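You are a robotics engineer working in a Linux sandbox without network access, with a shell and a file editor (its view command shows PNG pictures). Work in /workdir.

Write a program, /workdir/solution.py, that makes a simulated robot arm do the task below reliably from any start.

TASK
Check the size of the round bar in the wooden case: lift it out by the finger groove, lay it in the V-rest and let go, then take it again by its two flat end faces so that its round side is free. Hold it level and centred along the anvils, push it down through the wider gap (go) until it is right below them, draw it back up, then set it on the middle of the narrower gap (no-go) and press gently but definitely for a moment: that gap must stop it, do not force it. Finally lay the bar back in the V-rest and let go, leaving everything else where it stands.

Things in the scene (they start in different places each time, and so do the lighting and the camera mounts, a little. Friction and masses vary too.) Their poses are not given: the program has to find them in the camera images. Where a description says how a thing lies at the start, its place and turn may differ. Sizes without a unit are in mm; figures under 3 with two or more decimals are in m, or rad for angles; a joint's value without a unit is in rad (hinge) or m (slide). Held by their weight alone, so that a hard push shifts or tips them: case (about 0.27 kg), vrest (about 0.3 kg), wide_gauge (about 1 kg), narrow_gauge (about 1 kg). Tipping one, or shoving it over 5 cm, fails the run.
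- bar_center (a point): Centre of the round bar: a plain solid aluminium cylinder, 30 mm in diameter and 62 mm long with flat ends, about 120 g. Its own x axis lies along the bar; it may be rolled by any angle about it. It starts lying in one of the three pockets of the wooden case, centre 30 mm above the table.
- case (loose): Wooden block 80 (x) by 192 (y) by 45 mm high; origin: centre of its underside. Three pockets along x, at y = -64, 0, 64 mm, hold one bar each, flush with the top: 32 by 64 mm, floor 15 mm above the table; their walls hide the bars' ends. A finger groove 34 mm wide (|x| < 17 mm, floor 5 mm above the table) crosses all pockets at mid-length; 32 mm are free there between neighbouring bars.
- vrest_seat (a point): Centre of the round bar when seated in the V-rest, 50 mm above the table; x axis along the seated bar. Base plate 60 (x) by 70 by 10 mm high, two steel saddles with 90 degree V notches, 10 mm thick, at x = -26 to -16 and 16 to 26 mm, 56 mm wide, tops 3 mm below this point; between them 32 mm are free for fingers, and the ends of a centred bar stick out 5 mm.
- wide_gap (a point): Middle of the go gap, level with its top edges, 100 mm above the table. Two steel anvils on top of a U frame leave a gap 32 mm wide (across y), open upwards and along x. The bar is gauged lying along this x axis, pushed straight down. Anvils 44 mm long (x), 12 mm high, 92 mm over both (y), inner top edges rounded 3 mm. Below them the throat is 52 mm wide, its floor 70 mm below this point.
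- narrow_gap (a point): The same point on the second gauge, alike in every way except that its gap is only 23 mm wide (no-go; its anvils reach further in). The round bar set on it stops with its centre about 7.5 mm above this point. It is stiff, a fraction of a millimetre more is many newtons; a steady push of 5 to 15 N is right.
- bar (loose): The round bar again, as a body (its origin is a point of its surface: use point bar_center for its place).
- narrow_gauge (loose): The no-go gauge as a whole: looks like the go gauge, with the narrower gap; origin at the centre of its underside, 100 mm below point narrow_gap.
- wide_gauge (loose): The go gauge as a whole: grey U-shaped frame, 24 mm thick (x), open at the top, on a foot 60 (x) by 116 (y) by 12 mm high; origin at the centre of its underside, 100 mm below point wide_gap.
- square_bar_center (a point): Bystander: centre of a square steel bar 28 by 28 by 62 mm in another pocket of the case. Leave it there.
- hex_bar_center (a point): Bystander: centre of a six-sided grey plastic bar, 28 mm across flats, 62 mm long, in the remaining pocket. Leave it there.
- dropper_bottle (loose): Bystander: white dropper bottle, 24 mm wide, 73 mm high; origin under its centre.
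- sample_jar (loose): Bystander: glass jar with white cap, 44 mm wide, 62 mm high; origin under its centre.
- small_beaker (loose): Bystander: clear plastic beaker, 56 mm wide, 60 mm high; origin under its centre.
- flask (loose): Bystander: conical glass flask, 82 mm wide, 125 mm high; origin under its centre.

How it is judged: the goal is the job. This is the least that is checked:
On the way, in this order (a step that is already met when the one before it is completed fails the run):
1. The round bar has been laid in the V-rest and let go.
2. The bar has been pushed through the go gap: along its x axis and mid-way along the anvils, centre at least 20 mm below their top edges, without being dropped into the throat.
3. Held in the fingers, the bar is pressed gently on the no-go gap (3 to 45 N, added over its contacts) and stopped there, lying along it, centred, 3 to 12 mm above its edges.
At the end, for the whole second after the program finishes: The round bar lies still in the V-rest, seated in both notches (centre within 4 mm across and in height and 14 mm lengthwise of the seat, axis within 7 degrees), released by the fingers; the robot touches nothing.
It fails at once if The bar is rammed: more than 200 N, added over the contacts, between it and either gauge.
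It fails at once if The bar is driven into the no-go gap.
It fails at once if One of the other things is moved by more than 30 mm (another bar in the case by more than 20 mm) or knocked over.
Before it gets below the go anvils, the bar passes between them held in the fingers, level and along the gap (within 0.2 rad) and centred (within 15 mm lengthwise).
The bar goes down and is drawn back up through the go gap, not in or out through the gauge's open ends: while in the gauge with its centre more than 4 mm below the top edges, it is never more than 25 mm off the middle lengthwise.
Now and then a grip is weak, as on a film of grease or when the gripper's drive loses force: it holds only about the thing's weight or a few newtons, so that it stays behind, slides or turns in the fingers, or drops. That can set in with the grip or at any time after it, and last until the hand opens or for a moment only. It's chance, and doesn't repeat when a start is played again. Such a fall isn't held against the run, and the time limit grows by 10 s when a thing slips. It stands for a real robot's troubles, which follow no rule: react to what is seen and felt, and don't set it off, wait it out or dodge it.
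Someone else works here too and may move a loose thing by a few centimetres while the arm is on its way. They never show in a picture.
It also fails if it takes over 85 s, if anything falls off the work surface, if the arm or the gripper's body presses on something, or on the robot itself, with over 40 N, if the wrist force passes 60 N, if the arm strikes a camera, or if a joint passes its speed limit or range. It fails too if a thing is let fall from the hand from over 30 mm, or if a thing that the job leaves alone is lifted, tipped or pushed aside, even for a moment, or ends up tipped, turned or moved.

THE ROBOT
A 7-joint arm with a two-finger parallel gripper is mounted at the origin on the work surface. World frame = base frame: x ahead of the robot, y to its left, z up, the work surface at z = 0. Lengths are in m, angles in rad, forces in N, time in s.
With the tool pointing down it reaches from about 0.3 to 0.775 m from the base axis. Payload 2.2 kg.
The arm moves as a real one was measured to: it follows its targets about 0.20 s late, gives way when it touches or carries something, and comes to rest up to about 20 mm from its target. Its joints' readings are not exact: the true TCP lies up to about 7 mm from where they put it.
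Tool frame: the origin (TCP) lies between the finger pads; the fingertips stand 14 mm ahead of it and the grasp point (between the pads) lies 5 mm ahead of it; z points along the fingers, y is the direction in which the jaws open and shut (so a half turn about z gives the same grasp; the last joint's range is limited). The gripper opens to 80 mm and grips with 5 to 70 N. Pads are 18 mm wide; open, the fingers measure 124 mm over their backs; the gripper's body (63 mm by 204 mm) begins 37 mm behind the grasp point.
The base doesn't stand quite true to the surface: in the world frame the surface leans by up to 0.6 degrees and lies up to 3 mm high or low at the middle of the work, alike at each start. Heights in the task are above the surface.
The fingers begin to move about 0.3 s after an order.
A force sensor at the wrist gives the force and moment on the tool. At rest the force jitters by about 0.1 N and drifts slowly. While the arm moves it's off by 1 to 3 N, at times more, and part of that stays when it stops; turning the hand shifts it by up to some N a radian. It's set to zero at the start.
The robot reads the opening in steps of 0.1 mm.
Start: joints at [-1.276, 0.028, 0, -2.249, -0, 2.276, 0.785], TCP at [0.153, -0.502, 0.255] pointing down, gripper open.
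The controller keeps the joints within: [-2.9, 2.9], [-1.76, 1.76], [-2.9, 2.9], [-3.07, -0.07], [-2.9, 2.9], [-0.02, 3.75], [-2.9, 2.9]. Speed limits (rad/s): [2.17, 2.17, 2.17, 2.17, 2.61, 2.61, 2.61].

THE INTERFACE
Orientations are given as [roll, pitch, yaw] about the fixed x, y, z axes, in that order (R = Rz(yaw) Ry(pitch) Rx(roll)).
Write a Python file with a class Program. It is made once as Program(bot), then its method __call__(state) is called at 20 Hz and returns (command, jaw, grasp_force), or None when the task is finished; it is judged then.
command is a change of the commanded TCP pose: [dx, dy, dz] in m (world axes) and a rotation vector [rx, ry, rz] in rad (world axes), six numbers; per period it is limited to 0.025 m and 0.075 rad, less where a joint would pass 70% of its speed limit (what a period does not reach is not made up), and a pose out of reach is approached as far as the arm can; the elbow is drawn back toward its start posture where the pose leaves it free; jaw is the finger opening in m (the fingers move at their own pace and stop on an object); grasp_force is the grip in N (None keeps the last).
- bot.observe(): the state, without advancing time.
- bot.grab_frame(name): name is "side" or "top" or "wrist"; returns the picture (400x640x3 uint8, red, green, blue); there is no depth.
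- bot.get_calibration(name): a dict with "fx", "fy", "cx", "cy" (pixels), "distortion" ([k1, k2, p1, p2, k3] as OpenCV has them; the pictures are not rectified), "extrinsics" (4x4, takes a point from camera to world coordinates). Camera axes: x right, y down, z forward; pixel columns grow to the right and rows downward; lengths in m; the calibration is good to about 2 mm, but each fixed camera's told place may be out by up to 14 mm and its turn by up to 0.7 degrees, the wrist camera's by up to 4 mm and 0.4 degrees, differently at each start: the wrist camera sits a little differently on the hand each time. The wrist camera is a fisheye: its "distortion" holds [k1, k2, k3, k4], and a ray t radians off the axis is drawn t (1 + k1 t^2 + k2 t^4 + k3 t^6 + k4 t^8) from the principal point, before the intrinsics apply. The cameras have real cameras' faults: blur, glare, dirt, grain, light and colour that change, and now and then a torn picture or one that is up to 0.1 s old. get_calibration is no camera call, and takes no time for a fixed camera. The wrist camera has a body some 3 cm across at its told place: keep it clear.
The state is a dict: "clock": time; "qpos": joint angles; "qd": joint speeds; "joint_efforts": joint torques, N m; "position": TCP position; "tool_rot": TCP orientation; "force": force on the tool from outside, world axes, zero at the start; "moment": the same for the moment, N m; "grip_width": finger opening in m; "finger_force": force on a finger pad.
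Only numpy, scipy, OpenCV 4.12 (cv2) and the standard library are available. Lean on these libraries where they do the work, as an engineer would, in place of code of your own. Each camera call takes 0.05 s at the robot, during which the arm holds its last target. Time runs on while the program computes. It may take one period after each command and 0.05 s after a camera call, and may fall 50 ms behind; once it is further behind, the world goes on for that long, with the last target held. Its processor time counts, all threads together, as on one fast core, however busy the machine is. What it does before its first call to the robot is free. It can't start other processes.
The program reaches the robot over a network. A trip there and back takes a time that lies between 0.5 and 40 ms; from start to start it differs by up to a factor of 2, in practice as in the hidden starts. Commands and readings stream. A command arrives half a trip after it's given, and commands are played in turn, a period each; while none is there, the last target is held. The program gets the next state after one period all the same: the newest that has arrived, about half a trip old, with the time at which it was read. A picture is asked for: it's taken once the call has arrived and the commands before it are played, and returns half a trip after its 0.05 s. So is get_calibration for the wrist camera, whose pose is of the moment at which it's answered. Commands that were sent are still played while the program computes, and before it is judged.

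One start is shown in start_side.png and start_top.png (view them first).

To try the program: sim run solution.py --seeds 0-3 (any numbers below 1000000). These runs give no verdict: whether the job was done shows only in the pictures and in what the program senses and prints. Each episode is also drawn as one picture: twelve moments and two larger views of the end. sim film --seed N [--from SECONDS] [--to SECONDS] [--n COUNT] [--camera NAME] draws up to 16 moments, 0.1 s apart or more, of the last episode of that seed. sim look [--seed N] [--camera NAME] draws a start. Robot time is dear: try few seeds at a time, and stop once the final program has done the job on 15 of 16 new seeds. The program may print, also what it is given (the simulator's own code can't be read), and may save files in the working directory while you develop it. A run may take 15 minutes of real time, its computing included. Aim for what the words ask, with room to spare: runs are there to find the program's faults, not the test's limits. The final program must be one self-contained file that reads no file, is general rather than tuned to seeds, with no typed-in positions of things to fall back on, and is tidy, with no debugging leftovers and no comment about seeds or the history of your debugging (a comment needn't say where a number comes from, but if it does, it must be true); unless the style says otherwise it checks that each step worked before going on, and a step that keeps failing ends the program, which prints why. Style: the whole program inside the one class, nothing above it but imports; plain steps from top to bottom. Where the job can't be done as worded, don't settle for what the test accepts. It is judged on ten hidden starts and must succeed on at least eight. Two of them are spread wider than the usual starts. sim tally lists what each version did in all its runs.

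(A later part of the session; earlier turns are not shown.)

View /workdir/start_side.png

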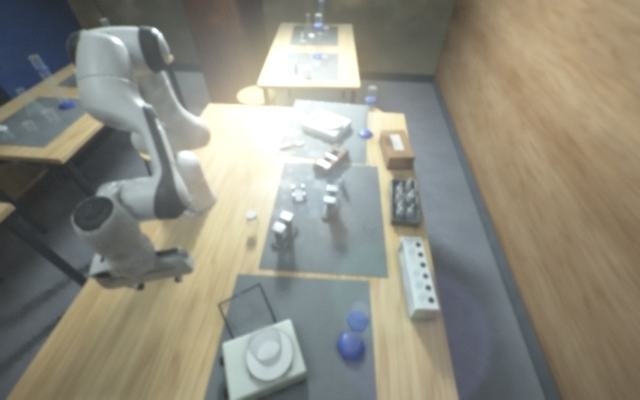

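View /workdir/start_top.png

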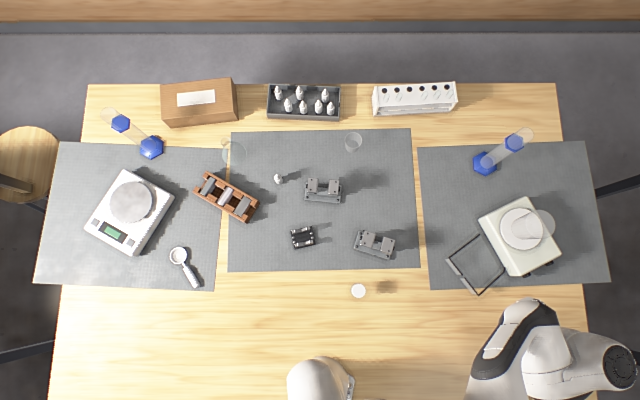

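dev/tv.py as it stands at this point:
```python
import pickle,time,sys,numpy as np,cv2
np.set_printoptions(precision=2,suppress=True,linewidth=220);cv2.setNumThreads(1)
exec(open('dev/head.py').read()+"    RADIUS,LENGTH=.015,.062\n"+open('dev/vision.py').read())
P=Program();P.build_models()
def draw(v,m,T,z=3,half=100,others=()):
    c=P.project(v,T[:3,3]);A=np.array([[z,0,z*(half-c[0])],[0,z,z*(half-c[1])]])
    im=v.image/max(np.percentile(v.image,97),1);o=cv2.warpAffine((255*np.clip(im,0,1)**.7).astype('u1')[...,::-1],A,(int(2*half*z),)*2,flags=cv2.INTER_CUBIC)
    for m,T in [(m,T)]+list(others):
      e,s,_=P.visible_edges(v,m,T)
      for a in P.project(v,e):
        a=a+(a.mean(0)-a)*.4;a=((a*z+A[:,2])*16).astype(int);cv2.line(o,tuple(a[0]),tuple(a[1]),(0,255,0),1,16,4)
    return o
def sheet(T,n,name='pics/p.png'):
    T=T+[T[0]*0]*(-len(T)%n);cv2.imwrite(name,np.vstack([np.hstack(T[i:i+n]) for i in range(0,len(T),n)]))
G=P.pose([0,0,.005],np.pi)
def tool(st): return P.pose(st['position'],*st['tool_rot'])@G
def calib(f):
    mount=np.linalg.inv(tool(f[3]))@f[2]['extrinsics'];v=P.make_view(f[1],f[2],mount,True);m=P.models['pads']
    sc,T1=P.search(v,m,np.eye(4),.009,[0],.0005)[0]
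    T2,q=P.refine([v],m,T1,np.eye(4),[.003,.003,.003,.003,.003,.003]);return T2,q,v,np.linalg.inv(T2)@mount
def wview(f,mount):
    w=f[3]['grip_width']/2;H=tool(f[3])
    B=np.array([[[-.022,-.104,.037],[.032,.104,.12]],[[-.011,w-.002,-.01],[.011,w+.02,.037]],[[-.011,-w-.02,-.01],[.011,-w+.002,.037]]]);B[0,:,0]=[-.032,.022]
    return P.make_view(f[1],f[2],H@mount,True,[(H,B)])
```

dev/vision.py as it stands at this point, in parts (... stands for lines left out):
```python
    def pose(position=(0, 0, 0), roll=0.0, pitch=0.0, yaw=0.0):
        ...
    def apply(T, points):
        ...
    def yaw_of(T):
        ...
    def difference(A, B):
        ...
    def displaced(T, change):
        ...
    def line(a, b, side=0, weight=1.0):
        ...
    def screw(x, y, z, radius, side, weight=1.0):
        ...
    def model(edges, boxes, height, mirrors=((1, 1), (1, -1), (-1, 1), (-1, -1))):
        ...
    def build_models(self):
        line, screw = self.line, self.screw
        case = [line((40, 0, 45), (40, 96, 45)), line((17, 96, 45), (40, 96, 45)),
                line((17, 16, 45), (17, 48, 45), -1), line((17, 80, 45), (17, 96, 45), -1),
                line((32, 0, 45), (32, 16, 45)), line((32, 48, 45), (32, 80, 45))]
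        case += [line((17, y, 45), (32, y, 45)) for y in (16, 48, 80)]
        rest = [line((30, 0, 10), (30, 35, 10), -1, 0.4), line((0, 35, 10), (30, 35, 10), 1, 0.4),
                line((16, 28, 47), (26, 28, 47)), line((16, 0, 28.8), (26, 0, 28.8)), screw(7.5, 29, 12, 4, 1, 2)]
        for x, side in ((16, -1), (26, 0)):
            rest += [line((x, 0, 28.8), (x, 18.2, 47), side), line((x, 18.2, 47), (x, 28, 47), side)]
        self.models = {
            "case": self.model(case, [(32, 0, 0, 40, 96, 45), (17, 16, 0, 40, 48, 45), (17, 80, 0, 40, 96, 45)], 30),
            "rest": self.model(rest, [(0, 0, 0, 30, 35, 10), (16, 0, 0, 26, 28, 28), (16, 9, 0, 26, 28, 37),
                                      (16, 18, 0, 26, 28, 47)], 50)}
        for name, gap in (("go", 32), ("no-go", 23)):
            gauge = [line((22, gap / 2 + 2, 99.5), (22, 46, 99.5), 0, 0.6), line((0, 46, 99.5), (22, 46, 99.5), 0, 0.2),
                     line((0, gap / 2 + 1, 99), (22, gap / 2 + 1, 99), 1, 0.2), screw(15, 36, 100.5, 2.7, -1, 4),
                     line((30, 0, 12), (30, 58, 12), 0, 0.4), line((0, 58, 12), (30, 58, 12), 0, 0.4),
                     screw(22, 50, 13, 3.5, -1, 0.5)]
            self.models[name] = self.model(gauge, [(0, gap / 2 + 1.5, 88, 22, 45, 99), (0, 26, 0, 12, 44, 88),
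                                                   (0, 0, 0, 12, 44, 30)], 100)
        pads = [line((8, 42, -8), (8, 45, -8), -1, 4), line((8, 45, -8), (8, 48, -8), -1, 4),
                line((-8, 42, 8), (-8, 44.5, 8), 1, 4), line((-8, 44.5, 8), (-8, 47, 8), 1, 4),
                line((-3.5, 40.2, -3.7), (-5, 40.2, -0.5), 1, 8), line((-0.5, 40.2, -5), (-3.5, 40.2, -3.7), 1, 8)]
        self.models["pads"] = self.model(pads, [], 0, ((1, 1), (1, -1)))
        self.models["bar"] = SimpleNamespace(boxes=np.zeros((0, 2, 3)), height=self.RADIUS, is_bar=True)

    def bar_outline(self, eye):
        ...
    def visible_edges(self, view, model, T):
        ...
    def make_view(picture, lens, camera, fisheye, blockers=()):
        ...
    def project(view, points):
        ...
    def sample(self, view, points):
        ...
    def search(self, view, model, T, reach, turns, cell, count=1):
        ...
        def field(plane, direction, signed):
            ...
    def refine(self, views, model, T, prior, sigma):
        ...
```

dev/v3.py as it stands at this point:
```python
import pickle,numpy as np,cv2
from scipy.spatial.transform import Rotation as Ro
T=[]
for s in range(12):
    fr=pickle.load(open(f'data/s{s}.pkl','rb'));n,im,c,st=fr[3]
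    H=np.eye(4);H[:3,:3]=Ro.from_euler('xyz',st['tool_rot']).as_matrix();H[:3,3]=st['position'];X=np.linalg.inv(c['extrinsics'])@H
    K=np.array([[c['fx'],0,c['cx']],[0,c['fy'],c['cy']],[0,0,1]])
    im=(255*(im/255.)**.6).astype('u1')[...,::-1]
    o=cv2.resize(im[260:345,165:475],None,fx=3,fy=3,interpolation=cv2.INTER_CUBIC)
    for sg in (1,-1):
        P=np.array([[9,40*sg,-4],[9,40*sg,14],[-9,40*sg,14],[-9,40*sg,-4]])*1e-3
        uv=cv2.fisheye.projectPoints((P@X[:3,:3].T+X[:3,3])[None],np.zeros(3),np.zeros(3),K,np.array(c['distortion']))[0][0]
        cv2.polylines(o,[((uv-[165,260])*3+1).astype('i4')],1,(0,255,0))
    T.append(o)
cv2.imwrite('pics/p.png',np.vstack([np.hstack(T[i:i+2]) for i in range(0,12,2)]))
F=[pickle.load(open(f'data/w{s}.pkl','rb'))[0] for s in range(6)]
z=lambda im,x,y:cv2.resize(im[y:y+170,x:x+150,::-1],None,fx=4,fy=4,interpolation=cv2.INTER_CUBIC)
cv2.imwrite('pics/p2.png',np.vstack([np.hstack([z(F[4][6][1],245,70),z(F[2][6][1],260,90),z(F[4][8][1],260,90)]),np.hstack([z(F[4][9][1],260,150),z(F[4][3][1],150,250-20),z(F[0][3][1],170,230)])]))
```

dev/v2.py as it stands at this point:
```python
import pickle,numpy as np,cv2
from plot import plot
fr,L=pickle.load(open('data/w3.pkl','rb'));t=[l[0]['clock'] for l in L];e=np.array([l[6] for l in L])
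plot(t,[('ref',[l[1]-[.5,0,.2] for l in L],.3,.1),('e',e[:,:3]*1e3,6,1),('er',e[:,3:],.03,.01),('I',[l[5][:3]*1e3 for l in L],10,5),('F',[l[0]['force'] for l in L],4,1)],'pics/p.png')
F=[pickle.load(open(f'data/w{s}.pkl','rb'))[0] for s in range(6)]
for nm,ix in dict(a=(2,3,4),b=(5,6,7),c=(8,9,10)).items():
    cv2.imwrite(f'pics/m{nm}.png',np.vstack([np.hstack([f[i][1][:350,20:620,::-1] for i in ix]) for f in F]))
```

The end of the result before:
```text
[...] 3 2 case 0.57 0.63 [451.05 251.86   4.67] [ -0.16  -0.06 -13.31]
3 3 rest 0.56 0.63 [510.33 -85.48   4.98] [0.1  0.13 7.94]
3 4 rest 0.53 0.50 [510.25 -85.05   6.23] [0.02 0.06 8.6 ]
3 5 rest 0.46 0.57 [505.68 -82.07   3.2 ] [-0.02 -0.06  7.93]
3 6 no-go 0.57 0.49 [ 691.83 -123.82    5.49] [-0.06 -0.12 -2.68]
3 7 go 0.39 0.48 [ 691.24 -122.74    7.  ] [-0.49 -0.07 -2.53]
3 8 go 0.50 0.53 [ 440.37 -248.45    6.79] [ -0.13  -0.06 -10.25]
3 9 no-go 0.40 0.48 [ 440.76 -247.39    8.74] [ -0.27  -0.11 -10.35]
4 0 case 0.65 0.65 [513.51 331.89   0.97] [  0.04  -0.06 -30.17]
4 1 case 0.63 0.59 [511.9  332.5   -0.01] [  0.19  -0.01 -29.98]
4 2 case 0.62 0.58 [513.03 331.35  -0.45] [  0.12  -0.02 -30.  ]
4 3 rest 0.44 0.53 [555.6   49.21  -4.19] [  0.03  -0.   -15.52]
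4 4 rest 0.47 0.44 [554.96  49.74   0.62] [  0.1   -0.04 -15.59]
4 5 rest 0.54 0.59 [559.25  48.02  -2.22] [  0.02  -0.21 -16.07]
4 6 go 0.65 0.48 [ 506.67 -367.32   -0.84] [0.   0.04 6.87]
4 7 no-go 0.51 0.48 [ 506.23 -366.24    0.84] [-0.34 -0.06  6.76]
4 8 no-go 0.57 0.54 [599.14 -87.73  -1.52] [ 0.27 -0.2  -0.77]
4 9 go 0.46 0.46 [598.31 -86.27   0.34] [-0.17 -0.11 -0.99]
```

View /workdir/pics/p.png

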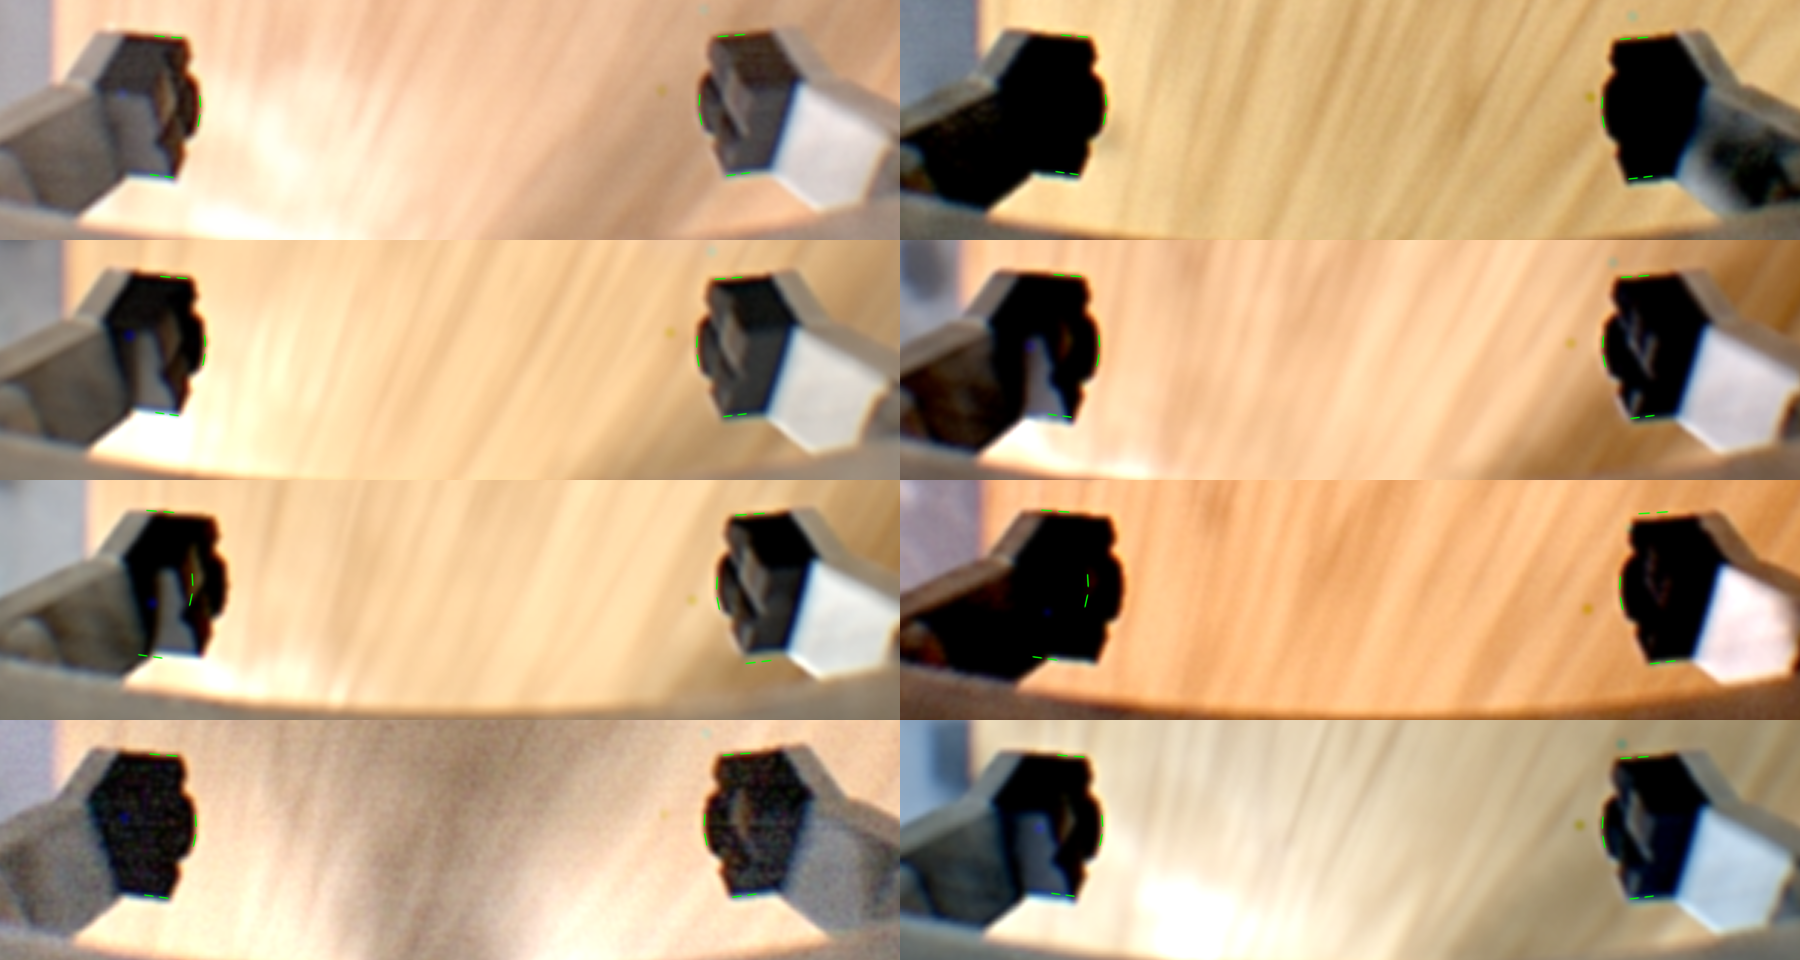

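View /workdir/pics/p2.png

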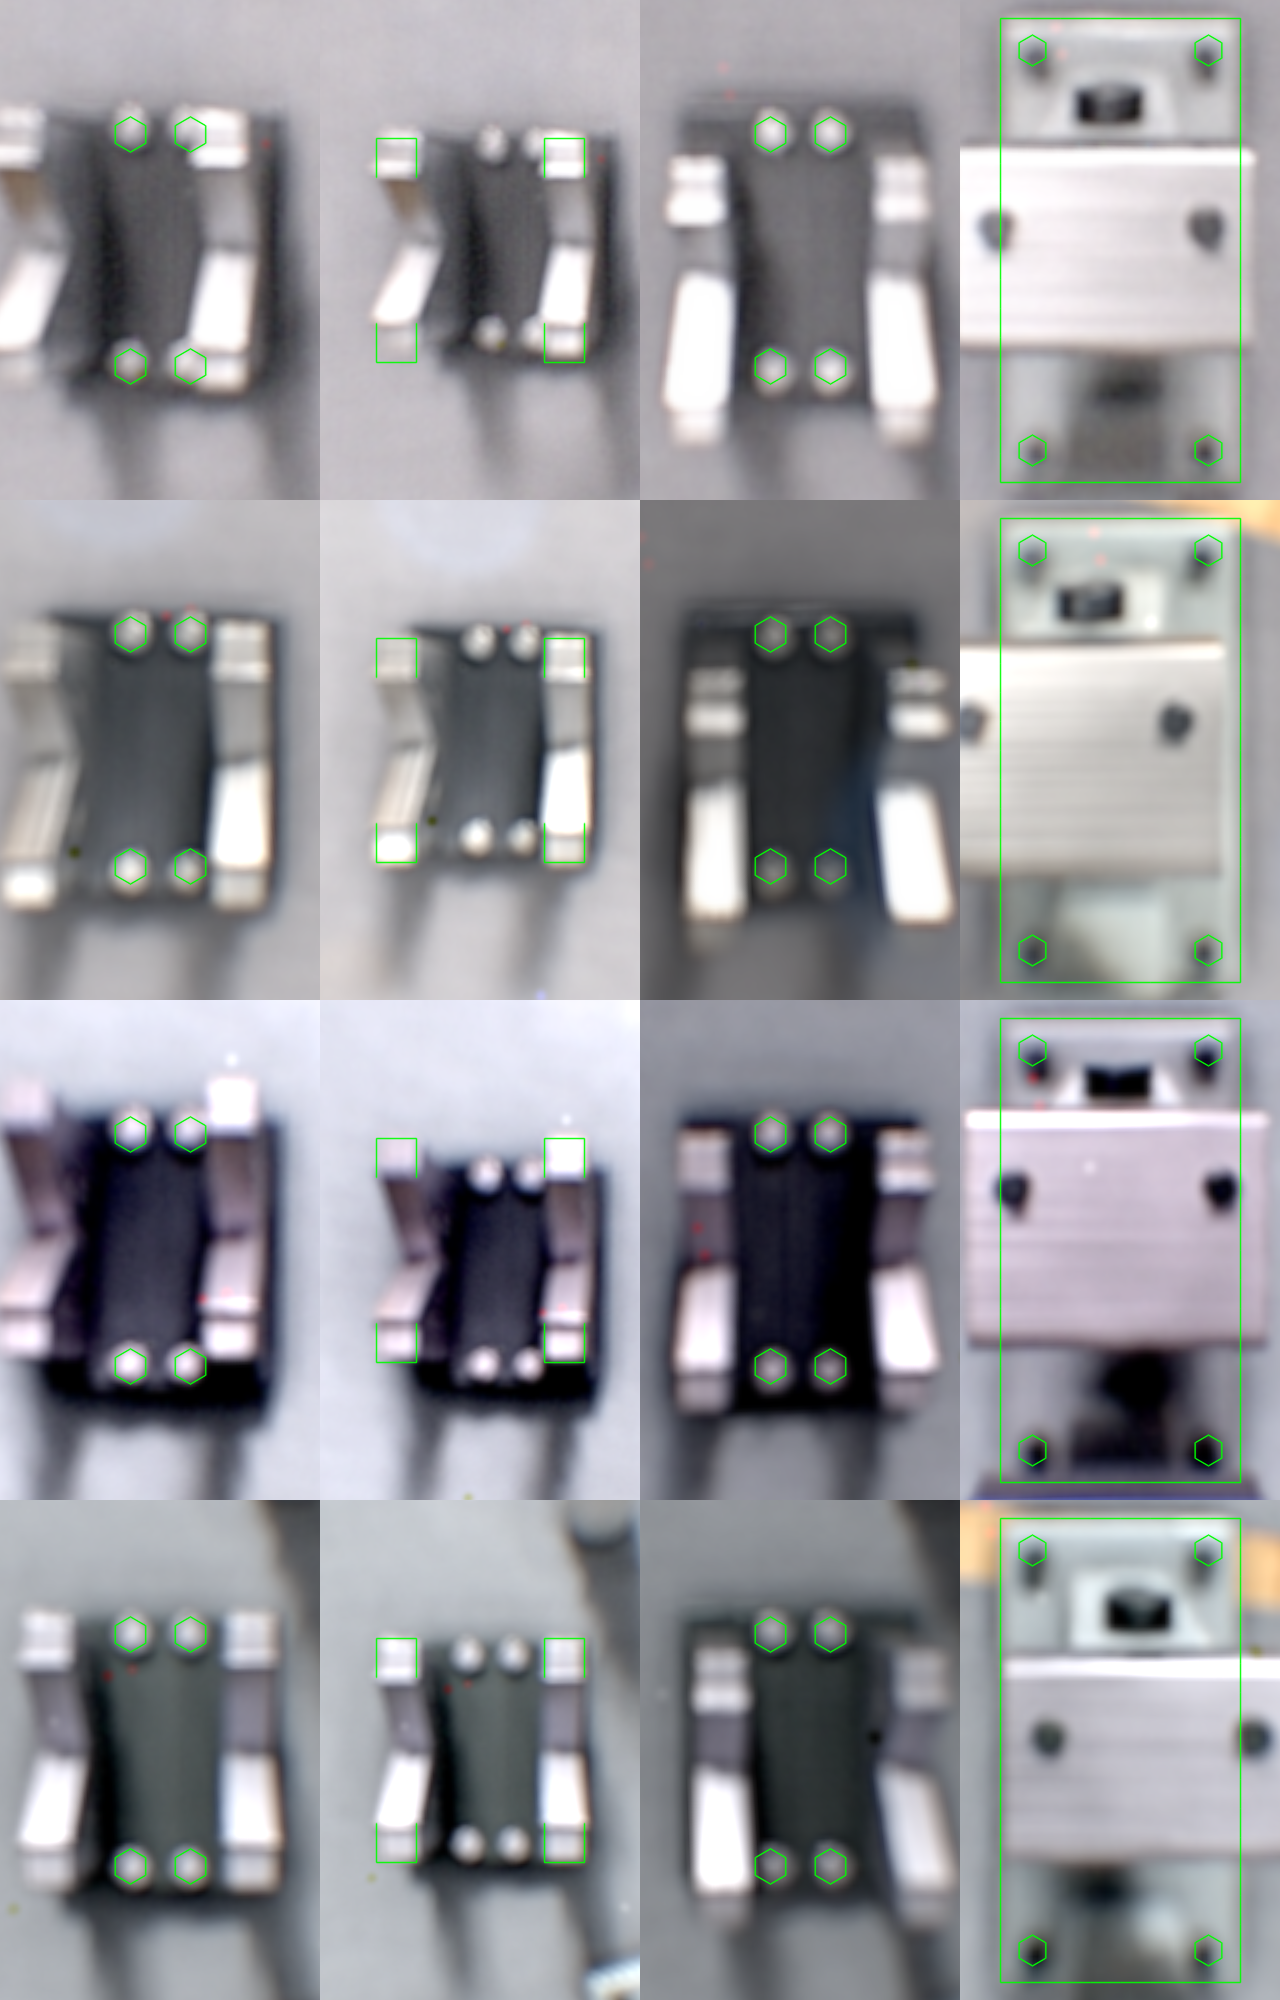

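```bash
cd /workdir; python3 - <<'E'
s=open('dev/vision.py').read()
a=s.index("        pads = [");b=s.index('        self.models["pads"]')
s=s[:a]+'''        pads = [line((4, 42, -9), (4, 45, -9), -1, 4), line((4, 45, -9), (4, 48, -9), -1, 4),
                line((-12, 42, 7), (-12, 44.5, 7), 1, 4), line((-12, 44.5, 7), (-12, 47, 7), 1, 4),
                line((-7.5, 40.2, -4.7), (-9, 40.2, -1.5), 1, 8), line((-4.5, 40.2, -6), (-7.5, 40.2, -4.7), 1, 8)]
'''+s[b:]
s=s.replace("screw(22, 50, 13","screw(22, 49, 13")
open('dev/vision.py','w').write(s)
s=open('dev/tv.py').read()
a=s.index("    sc,T1=");b=s.index("def wview")
s=s[:a]+'''    r=[]
    for d in (-.004,-.002,0,.002,.004):
        sc,T1=P.search(v,m,P.pose([d*.8,0,d]),.007,[0],.0005)[0]
        r.append(P.refine([v],m,T1,np.eye(4),[.003,.003,.003,.003,.003,.003]))
    T2,q=max(r,key=lambda x:x[1]);return T2,q,v,np.linalg.inv(T2)@mount
'''+s[b:]
open('dev/tv.py','w').write(s)
E
cat > dev/t3.py <<'E'
exec(open('dev/tv.py').read())
T=[];O=[]
def prof(v,Tc):
    o=[]
    for y in (.064,0,-.064):
        yy=np.arange(-12,12.1,1)*1e-3
        Gd=np.stack(np.meshgrid(np.linspace(-.024,.024,13),y-yy,[.013]),-1)[:,:,0]
        o.append(P.sample(v,P.apply(Tc,Gd)).mean((1,2)))
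    return np.array(o)
def show(o):
    im=np.full((100,300,3),255,'u1')
    for k in range(3):cv2.polylines(im,[np.c_[k*100+np.arange(25)*3.6+4,98-o[k]/o.max()*90].astype('i4')],0,(0,0,200),1,16)
    return im
def pic(v,Tc):
    Gd=np.stack(np.meshgrid(np.linspace(.096,-.096,300),np.linspace(.04,-.04,100),[.013]),-1)[:,:,0][...,[1,0,2]];o=P.sample(v,P.apply(Tc,Gd))
    return np.vstack([(255*np.clip(o/o.max(),0,1)).astype('u1')[...,::-1],show(prof(v,Tc))])
for s in range(24):
    fr=pickle.load(open(f'data/s{s}.pkl','rb'));T2,q,_,_=calib(fr[3]);O.append(P.difference(T2,np.eye(4))*1e3)
    v=P.make_view((fr[0][1].astype('f4')+fr[1][1])/2,fr[0][2],fr[0][2]['extrinsics'],False);t=time.process_time();out={}
    for name in ('case','rest','go','no-go'):
        m=P.models[name];c=P.search(v,m,P.pose([.53,0,m.height]),(.27,.5),np.arange(-np.pi/2,np.pi/2,.09),.0025,4)
        c=[(sc,)+P.refine([v],m,T1,T1,[.02,.02,.0005,.001,.001,.2]) for sc,T1 in c]
        if name!='case':c=[x for x in c if np.any(abs(P.apply(np.linalg.inv(out['case'][0][1]),x[1][:3,3])[:2])>[.06,.115])]
        out[name]=c
    print(s,'%.2f'%(time.process_time()-t),'%.2f'%q,O[-1][:3],*[name+' '+' '.join('(%.2f %.2f: %.2f %.2f)'%(T1[0,3],T1[1,3],sc,q) for sc,T1,q in c[:2+('go' in name)]) for name,c in out.items()])
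    T.append(pic(v,out['case'][0][1]))
print(np.mean(O,0),np.std(O,0))
for s in range(6):
    fr=pickle.load(open(f'data/w{s}.pkl','rb'))[0];mount=calib(fr[0])[3]
    for f in fr[2:5]:
        b=f[4][1];v=wview(f,mount);m=P.models['case'];sc,T1=P.search(v,m,P.pose([b[1],b[2],.033],yaw=b[3]),.05,np.arange(-.3,.31,.05),.0015)[0]
        T.append(pic(v,P.refine([v],m,T1,T1,[.02,.02,.006,.008,.008,.2])[0]))
sheet(T,6)
E
OMP_NUM_THREADS=1 python3 dev/t3.py
```

View /workdir/pics/p.png

```text
0 0.72 0.86 [-1.6  -2.22 -0.06] case (0.59 0.20: 0.52 0.67) (0.58 0.13: 0.32 0.44) rest (0.45 0.02: 0.57 0.68) (0.54 -0.10: 0.32 0.45) go (0.55 -0.11: 0.62 0.76) (0.59 -0.29: 0.42 0.69) (0.33 0.36: 0.24 0.33) no-go (0.55 -0.11: 0.57 0.72) (0.59 -0.29: 0.48 0.74) (0.33 0.36: 0.23 0.32)
1 0.70 0.79 [1.34 3.41 2.41] case (0.46 0.22: 0.59 0.77) (0.47 0.16: 0.36 0.53) rest (0.50 -0.08: 0.53 0.70) (0.61 -0.03: 0.30 0.40) go (0.63 -0.02: 0.42 0.68) (0.60 -0.23: 0.38 0.68) no-go (0.63 -0.02: 0.44 0.70) (0.60 -0.23: 0.33 0.64) (0.38 0.24: 0.23 0.31)
2 0.68 0.85 [-2.71 -1.03 -1.71] case (0.61 0.29: 0.44 0.77) (0.60 0.23: 0.33 0.58) rest (0.46 0.01: 0.57 0.74) (0.63 -0.10: 0.29 0.45) go (0.64 -0.12: 0.48 0.73) (0.58 -0.38: 0.38 0.65) no-go (0.64 -0.12: 0.43 0.70) (0.58 -0.38: 0.42 0.69)
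3 0.71 0.74 [ 0.73 -0.96 -0.3 ] case (0.44 0.24: 0.47 0.68) (0.43 0.18: 0.37 0.54) rest (0.52 -0.11: 0.58 0.76) (0.68 -0.11: 0.35 0.44) go (0.69 -0.13: 0.41 0.66) (0.44 -0.26: 0.40 0.72) (0.31 0.35: 0.23 0.31) no-go (0.69 -0.13: 0.46 0.69) (0.44 -0.26: 0.34 0.68) (0.32 0.35: 0.23 0.33)
4 0.71 0.80 [ 1.1  -0.84 -5.02] case (0.50 0.33: 0.50 0.76) (0.47 0.28: 0.38 0.59) rest (0.54 0.06: 0.56 0.72) (0.48 -0.35: 0.32 0.39) go (0.49 -0.35: 0.49 0.75) (0.58 -0.08: 0.36 0.69) no-go (0.58 -0.08: 0.44 0.73) (0.49 -0.35: 0.43 0.72)
5 0.71 0.82 [ 7.55 -4.34  2.29] case (0.41 0.21: 0.52 0.71) (0.42 0.15: 0.35 0.54) rest (0.44 -0.03: 0.64 0.75) (0.48 -0.35: 0.29 0.39) go (0.51 -0.34: 0.41 0.65) (0.54 -0.03: 0.37 0.60) (0.31 -0.51: 0.23 0.26) no-go (0.51 -0.34: 0.48 0.69) (0.54 -0.03: 0.34 0.57) (0.44 -0.05: 0.23 0.41)
6 0.71 0.88 [ 0.34 -1.87  1.44] case (0.56 0.25: 0.45 0.77) (0.53 0.19: 0.31 0.60) rest (0.46 0.03: 0.62 0.76) (0.57 0.47: 0.29 0.38) go (0.51 -0.26: 0.48 0.72) (0.71 0.06: 0.44 0.69) no-go (0.71 0.06: 0.47 0.73) (0.51 -0.26: 0.41 0.67)
7 0.71 0.80 [ 0.38  0.41 -1.07] case (0.44 0.24: 0.54 0.73) (0.42 0.18: 0.37 0.58) rest (0.49 -0.08: 0.59 0.77) (0.71 -0.01: 0.34 0.43) go (0.72 -0.03: 0.49 0.71) (0.54 -0.39: 0.41 0.70) (0.31 0.35: 0.22 0.35) no-go (0.72 -0.03: 0.52 0.73) (0.54 -0.39: 0.40 0.67) (0.31 0.35: 0.23 0.35)
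8 0.70 0.88 [-0.38  0.88 -0.44] case (0.44 0.29: 0.50 0.71) (0.45 0.23: 0.33 0.51) rest (0.47 -0.11: 0.58 0.76) (0.34 -0.28: 0.31 0.32) go (0.52 -0.28: 0.48 0.72) (0.69 -0.09: 0.41 0.69) (0.32 0.35: 0.24 0.39) no-go (0.52 -0.28: 0.43 0.69) (0.69 -0.09: 0.41 0.71) (0.32 0.36: 0.23 0.38)
9 0.69 0.84 [ 0.26 -2.19 -0.27] case (0.59 0.35: 0.47 0.68) (0.60 0.28: 0.34 0.52) rest (0.57 0.02: 0.55 0.77) (0.67 0.00: 0.31 0.43) go (0.51 -0.28: 0.44 0.63) (0.69 0.02: 0.41 0.63) (0.56 -0.00: 0.24 0.40) no-go (0.51 -0.28: 0.50 0.67) (0.69 0.02: 0.39 0.61) (0.56 -0.00: 0.25 0.42)
10 0.70 0.91 [-2.03  1.78 -3.31] case (0.48 0.28: 0.56 0.77) (0.49 0.22: 0.34 0.54) rest (0.54 -0.01: 0.61 0.73) (0.51 -0.37: 0.29 0.40) go (0.67 -0.02: 0.47 0.71) (0.52 -0.38: 0.36 0.67) (0.32 0.36: 0.25 0.35) no-go (0.52 -0.38: 0.42 0.70) (0.67 -0.02: 0.40 0.67) (0.32 0.36: 0.24 0.35)
11 0.73 0.79 [-3.25 -1.68 -2.54] case (0.45 0.32: 0.43 0.49) (0.41 0.27: 0.36 0.43) rest (0.41 -0.05: 0.61 0.67) (0.49 -0.39: 0.32 0.34) go (0.48 -0.38: 0.36 0.61) (0.55 0.04: 0.35 0.52) (0.40 -0.07: 0.28 0.38) no-go (0.55 0.04: 0.43 0.56) (0.48 -0.38: 0.39 0.61) (0.40 -0.07: 0.28 0.37)
12 0.71 0.78 [4.42 1.06 4.27] case (0.59 0.21: 0.50 0.74) (0.58 0.15: 0.33 0.57) rest (0.48 -0.02: 0.57 0.70) (0.65 -0.13: 0.32 0.44) go (0.68 -0.14: 0.52 0.74) (0.55 -0.26: 0.50 0.74) no-go (0.55 -0.26: 0.54 0.79) (0.68 -0.14: 0.47 0.69) (0.78 0.30: 0.20 0.35)
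13 0.65 0.83 [ 0.17 -2.47  0.47] case (0.49 0.32: 0.51 0.70) (0.49 0.25: 0.31 0.52) rest (0.58 -0.10: 0.56 0.74) (0.69 -0.06: 0.27 0.44) go (0.45 -0.25: 0.49 0.71) (0.71 -0.05: 0.40 0.67) no-go (0.71 -0.05: 0.50 0.71) (0.45 -0.25: 0.42 0.66)
14 0.68 0.85 [-1.35 -1.63 -0.59] case (0.52 0.32: 0.54 0.74) (0.54 0.26: 0.34 0.53) rest (0.45 0.09: 0.59 0.71) (0.45 -0.36: 0.31 0.44) go (0.59 -0.08: 0.51 0.71) (0.45 -0.37: 0.40 0.71) no-go (0.45 -0.37: 0.46 0.73) (0.59 -0.08: 0.46 0.67) (0.28 0.40: 0.23 0.29)
15 0.70 0.86 [1.31 2.9  1.02] case (0.61 0.32: 0.46 0.78) (0.78 0.38: 0.32 0.43) rest (0.53 0.01: 0.56 0.73) (0.51 0.48: 0.29 0.30) go (0.59 -0.27: 0.57 0.74) (0.64 0.01: 0.49 0.70) (0.32 0.36: 0.23 0.33) no-go (0.64 0.01: 0.57 0.73) (0.59 -0.27: 0.49 0.70) (0.28 0.40: 0.23 0.28)
16 0.66 0.85 [-1.63  0.08  0.96] case (0.60 0.25: 0.51 0.77) (0.77 0.37: 0.35 0.48) rest (0.58 -0.01: 0.50 0.70) (0.62 -0.17: 0.29 0.44) go (0.46 -0.41: 0.36 0.71) (0.65 -0.15: 0.36 0.67) (0.41 -0.45: 0.21 0.39) no-go (0.46 -0.41: 0.43 0.75) (0.65 -0.15: 0.33 0.65) (0.28 -0.40: 0.20 0.37)
17 0.65 0.81 [2.63 0.2  0.72] case (0.53 0.31: 0.56 0.74) (0.52 0.25: 0.35 0.55) rest (0.42 -0.07: 0.57 0.72) (0.64 -0.24: 0.29 0.32) go (0.58 -0.32: 0.51 0.75) (0.61 -0.15: 0.45 0.71) (0.30 0.37: 0.26 0.33) no-go (0.61 -0.15: 0.51 0.75) (0.58 -0.32: 0.45 0.71) (0.28 0.40: 0.25 0.36)
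18 0.65 0.81 [-1.91 -1.3   1.59] case (0.38 0.21: 0.44 0.70) (0.38 0.14: 0.36 0.53) rest (0.45 -0.09: 0.60 0.72) (0.66 -0.01: 0.29 0.43) go (0.68 -0.00: 0.44 0.63) (0.48 -0.23: 0.44 0.69) no-go (0.68 -0.00: 0.53 0.67) (0.48 -0.23: 0.39 0.66)
19 0.69 0.70 [1.63 2.85 2.02] case (0.52 0.34: 0.58 0.76) (0.49 0.28: 0.39 0.58) rest (0.52 0.13: 0.60 0.74) (0.57 -0.18: 0.33 0.47) go (0.57 -0.20: 0.50 0.73) (0.63 0.15: 0.39 0.61) no-go (0.63 0.15: 0.50 0.67) (0.57 -0.20: 0.43 0.68) (0.32 0.37: 0.21 0.30)
20 0.67 0.82 [ 0.71 -0.84 -0.24] case (0.53 0.31: 0.45 0.77) (0.53 0.24: 0.35 0.56) rest (0.47 0.07: 0.54 0.73) (0.61 -0.29: 0.31 0.39) go (0.59 -0.28: 0.46 0.74) (0.67 -0.00: 0.39 0.69) (0.28 -0.40: 0.23 0.33) no-go (0.67 -0.00: 0.46 0.74) (0.59 -0.28: 0.43 0.70) (0.28 -0.40: 0.23 0.33)
21 0.68 0.80 [ 1.57 -0.62 -0.78] case (0.65 0.35: 0.51 0.74) (0.62 0.30: 0.36 0.59) rest (0.52 -0.13: 0.56 0.75) (0.67 -0.03: 0.30 0.43) go (0.68 -0.05: 0.48 0.70) (0.43 -0.22: 0.38 0.66) (0.33 0.38: 0.22 0.29) no-go (0.43 -0.22: 0.46 0.69) (0.68 -0.05: 0.43 0.66) (0.33 0.38: 0.23 0.30)
22 0.71 0.81 [-1.29 -1.06 -2.99] case (0.53 0.30: 0.55 0.75) (0.56 0.24: 0.35 0.59) rest (0.54 0.02: 0.51 0.70) (0.59 -0.33: 0.27 0.42) go (0.66 0.04: 0.52 0.73) (0.57 -0.32: 0.44 0.77) (0.31 0.35: 0.24 0.34) no-go (0.66 0.04: 0.52 0.76) (0.57 -0.32: 0.39 0.71) (0.31 0.35: 0.23 0.33)
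23 0.69 0.91 [-0.07 -0.88  2.13] case (0.51 0.25: 0.43 0.75) (0.51 0.18: 0.35 0.57) rest (0.53 -0.13: 0.60 0.76) (0.47 -0.33: 0.30 0.41) go (0.70 -0.09: 0.54 0.70) (0.46 -0.32: 0.45 0.67) (0.32 0.35: 0.24 0.31) no-go (0.70 -0.09: 0.56 0.73) (0.46 -0.32: 0.43 0.65) (0.32 0.35: 0.24 0.31)
[ 0.33 -0.43 -0.   -0.37 -0.07 -0.52] [2.3  1.82 2.06 0.74 0.05 0.9 ]
```

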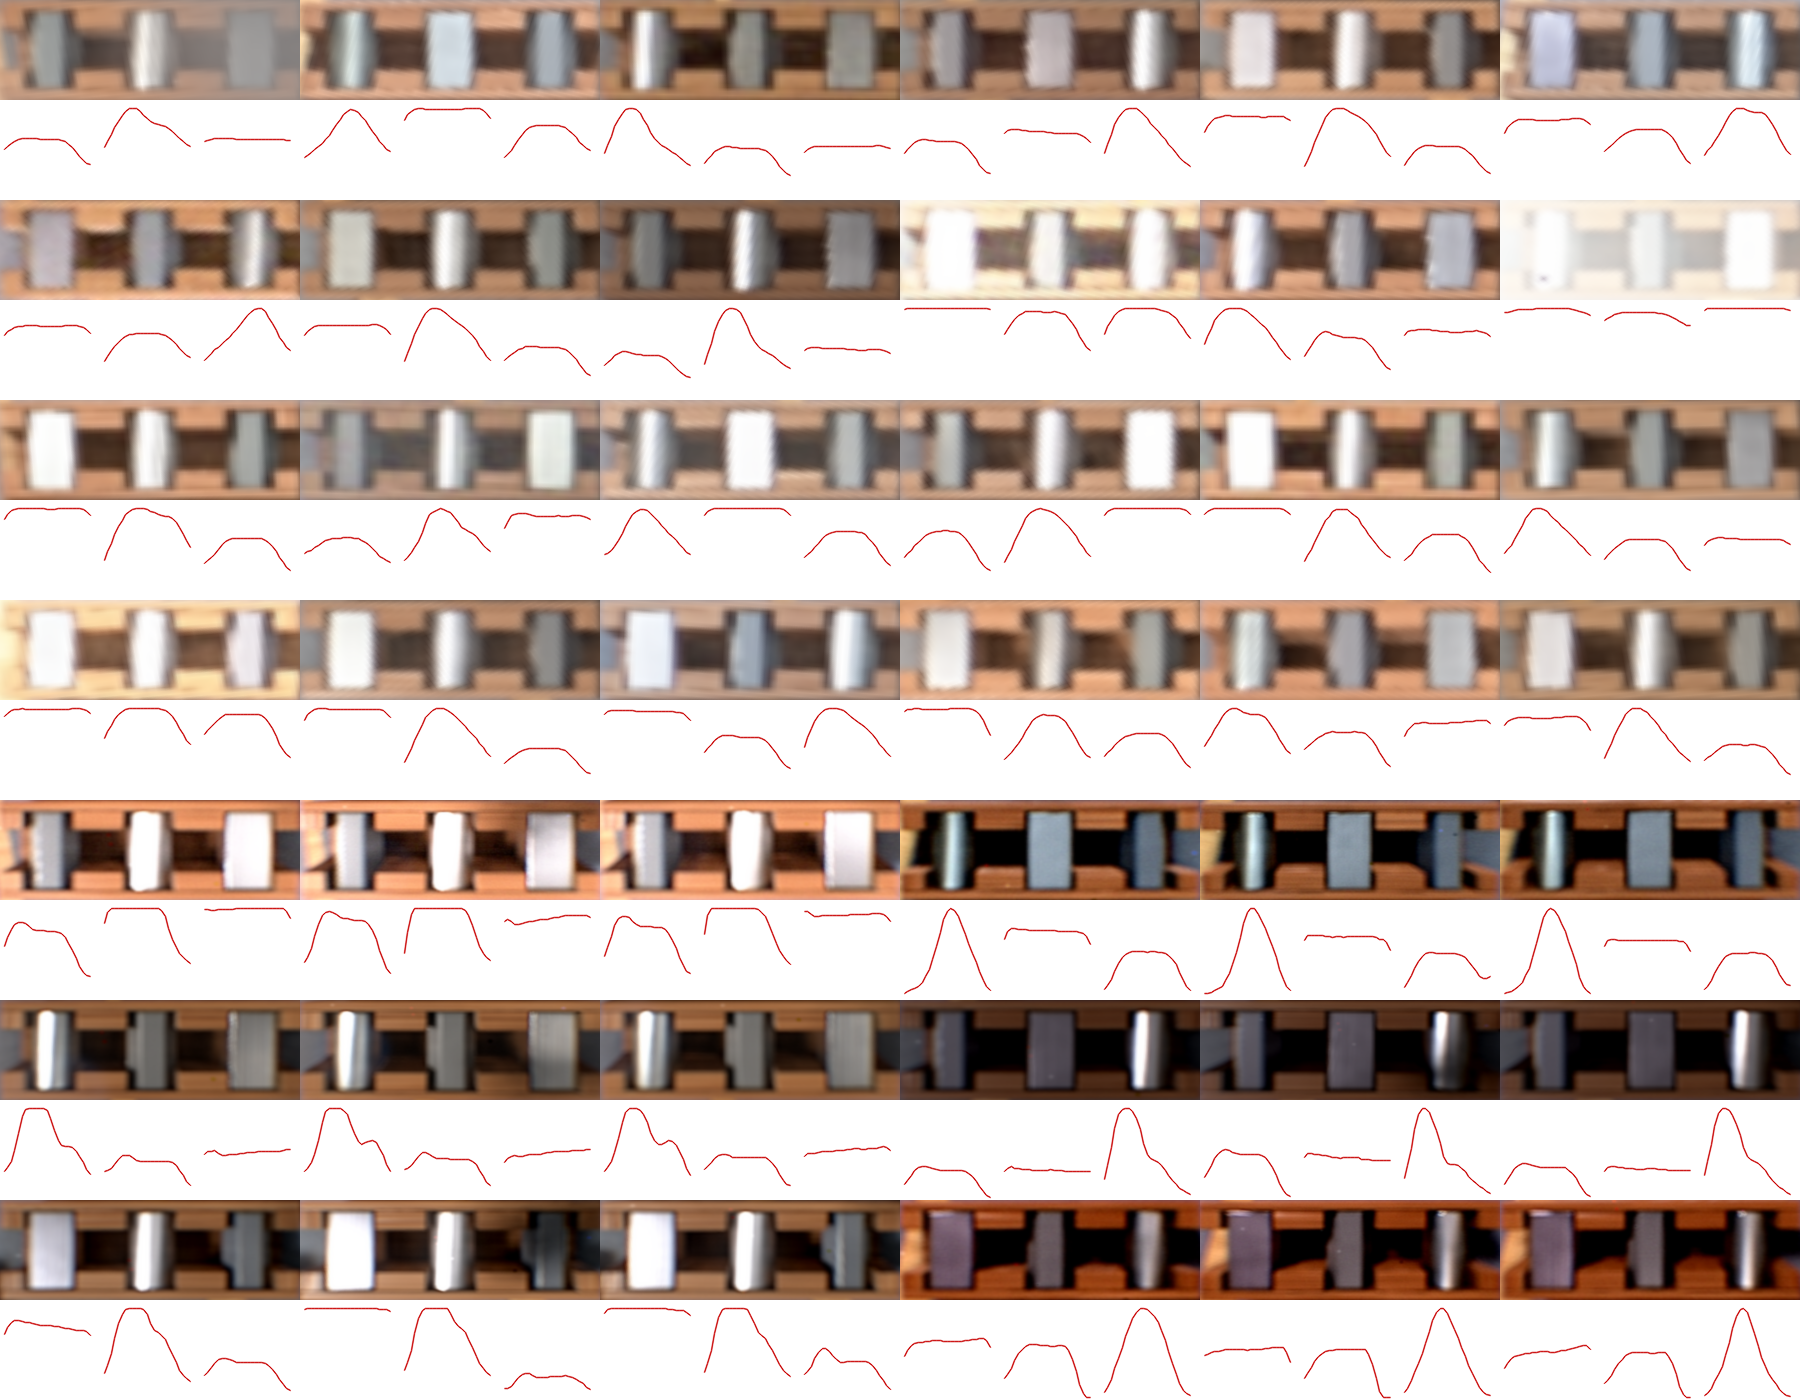

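```bash
cd /workdir; python3 - <<'E'
s=open('dev/vision.py').read()
a=s.index("        pads = [");b=s.index('        self.models["bar"]')
s=s[:a]+'''        pad = [line((4, 42, -9), (4, 45, -9), -1), line((4, 45, -9), (4, 48, -9), -1),
               line((-12, 42, 7), (-12, 44.5, 7), 1), line((-12, 44.5, 7), (-12, 47, 7), 1),
               line((-7.5, 40.2, -4.7), (-9, 40.2, -1.5), 1, 2), line((-4.5, 40.2, -6), (-7.5, 40.2, -4.7), 1, 2),
               line((3, 41.2, -9), (-1, 41.2, -9), 1), line((-12, 41.2, 1), (-12, 41.2, 6), 1)]
        self.pads = [self.model(pad, [], 0, [(1, side)]) for side in (1, -1)]
'''+s[b:]
open('dev/vision.py','w').write(s)
s=open('dev/tv.py').read()
a=s.index("def calib");b=s.index("def wview")
s=s[:a]+'''def calib(f):
    mount=np.linalg.inv(tool(f[3]))@f[2]['extrinsics'];v=P.make_view(f[1],f[2],mount,True);A=np.eye(3)*.002;b=np.zeros(3);r=[]
    for m in P.pads:
        sc,T1=P.search(v,m,np.eye(4),.008,[0],.0005)[0]
        T2,q=P.refine([v],m,T1,T1,[.01,.01,1e-5,1e-5,1e-5,1e-5]);r.append((m,T2,q))
        ray=P.apply(T2,m.ends.mean((0,1)))-mount[:3,3];N=np.eye(3)-np.outer(ray,ray)/(ray@ray);A+=N;b+=N@T2[:3,3]
    T2=P.pose(np.linalg.solve(A,b));v.r=r
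    return T2,min(x[2] for x in r),v,np.linalg.inv(T2)@mount
'''+s[b:]
open('dev/tv.py','w').write(s)
E
cat > dev/t2.py <<'E'
exec(open('dev/tv.py').read())
T=[];O=[]
for s in range(24):
    fr=pickle.load(open(f'data/s{s}.pkl','rb'));r=[]
    for f in fr[3:5]:
        T2,q,v,_=calib(f);r.append(T2[:3,3]*1e3)
    print(s,'%.2f'%q,*r);O.append(r[0])
    if s in(0,1,4,5,10,11,12,19):T.append(draw(v,P.pads[0],v.r[0][1],3,150,[v.r[1][:2]])[330:570])
print(np.mean(O,0),np.std(O,0));sheet(T,2)
E
OMP_NUM_THREADS=1 python3 dev/t2.py
```

View /workdir/pics/p.png

```text
0 0.79 [-1.59 -2.21 -0.02] [-1.66 -2.24 -0.06]
1 0.79 [-1.25  2.05 -0.88] [-1.2   2.04 -0.86]
2 0.84 [-2.57 -1.04 -1.47] [-2.57 -1.06 -1.49]
3 0.70 [ 0.84 -0.94 -0.14] [ 0.8  -0.91 -0.17]
4 0.73 [ 1.17 -0.88 -4.22] [ 1.19 -0.87 -4.23]
5 0.84 [ 3.1  -1.64 -3.29] [ 3.08 -1.65 -3.32]
6 0.70 [ 0.47 -1.89  1.11] [ 0.47 -1.89  1.09]
7 0.77 [ 0.39  0.4  -0.87] [ 0.39  0.37 -0.89]
8 0.84 [-0.35  0.87 -0.33] [-0.35  0.86 -0.35]
9 0.78 [ 0.37 -2.19 -0.19] [ 0.36 -2.17 -0.2 ]
10 0.77 [-1.88  1.78 -2.85] [-1.88  1.76 -2.84]
11 0.84 [-2.88 -1.71 -2.44] [-2.9  -1.72 -2.44]
12 0.67 [ 1.99 -0.4   0.58] [ 2.   -0.41  0.55]
13 0.73 [ 0.36 -2.46  0.31] [ 0.35 -2.46  0.31]
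14 0.78 [-1.3  -1.63 -0.45] [-1.3  -1.62 -0.48]
15 0.72 [1.42 2.9  0.72] [1.42 2.91 0.74]
16 0.72 [-1.46  0.08  0.68] [-1.41  0.08  0.73]
17 0.69 [2.82 0.2  0.51] [2.81 0.21 0.5 ]
18 0.67 [-1.65 -1.31  1.14] [-1.63 -1.31  1.16]
19 0.73 [-0.92  1.36 -1.61] [-0.89  1.34 -1.53]
20 0.75 [ 0.77 -0.84 -0.18] [ 0.79 -0.85 -0.14]
21 0.74 [ 1.66 -0.62 -0.61] [ 1.61 -0.61 -0.72]
22 0.87 [-1.22 -1.06 -2.49] [-1.24 -1.05 -2.49]
23 0.73 [ 0.04 -0.87  1.83] [ 0.06 -0.87  1.87]
[-0.07 -0.5  -0.63] [1.59 1.41 1.5 ]
```

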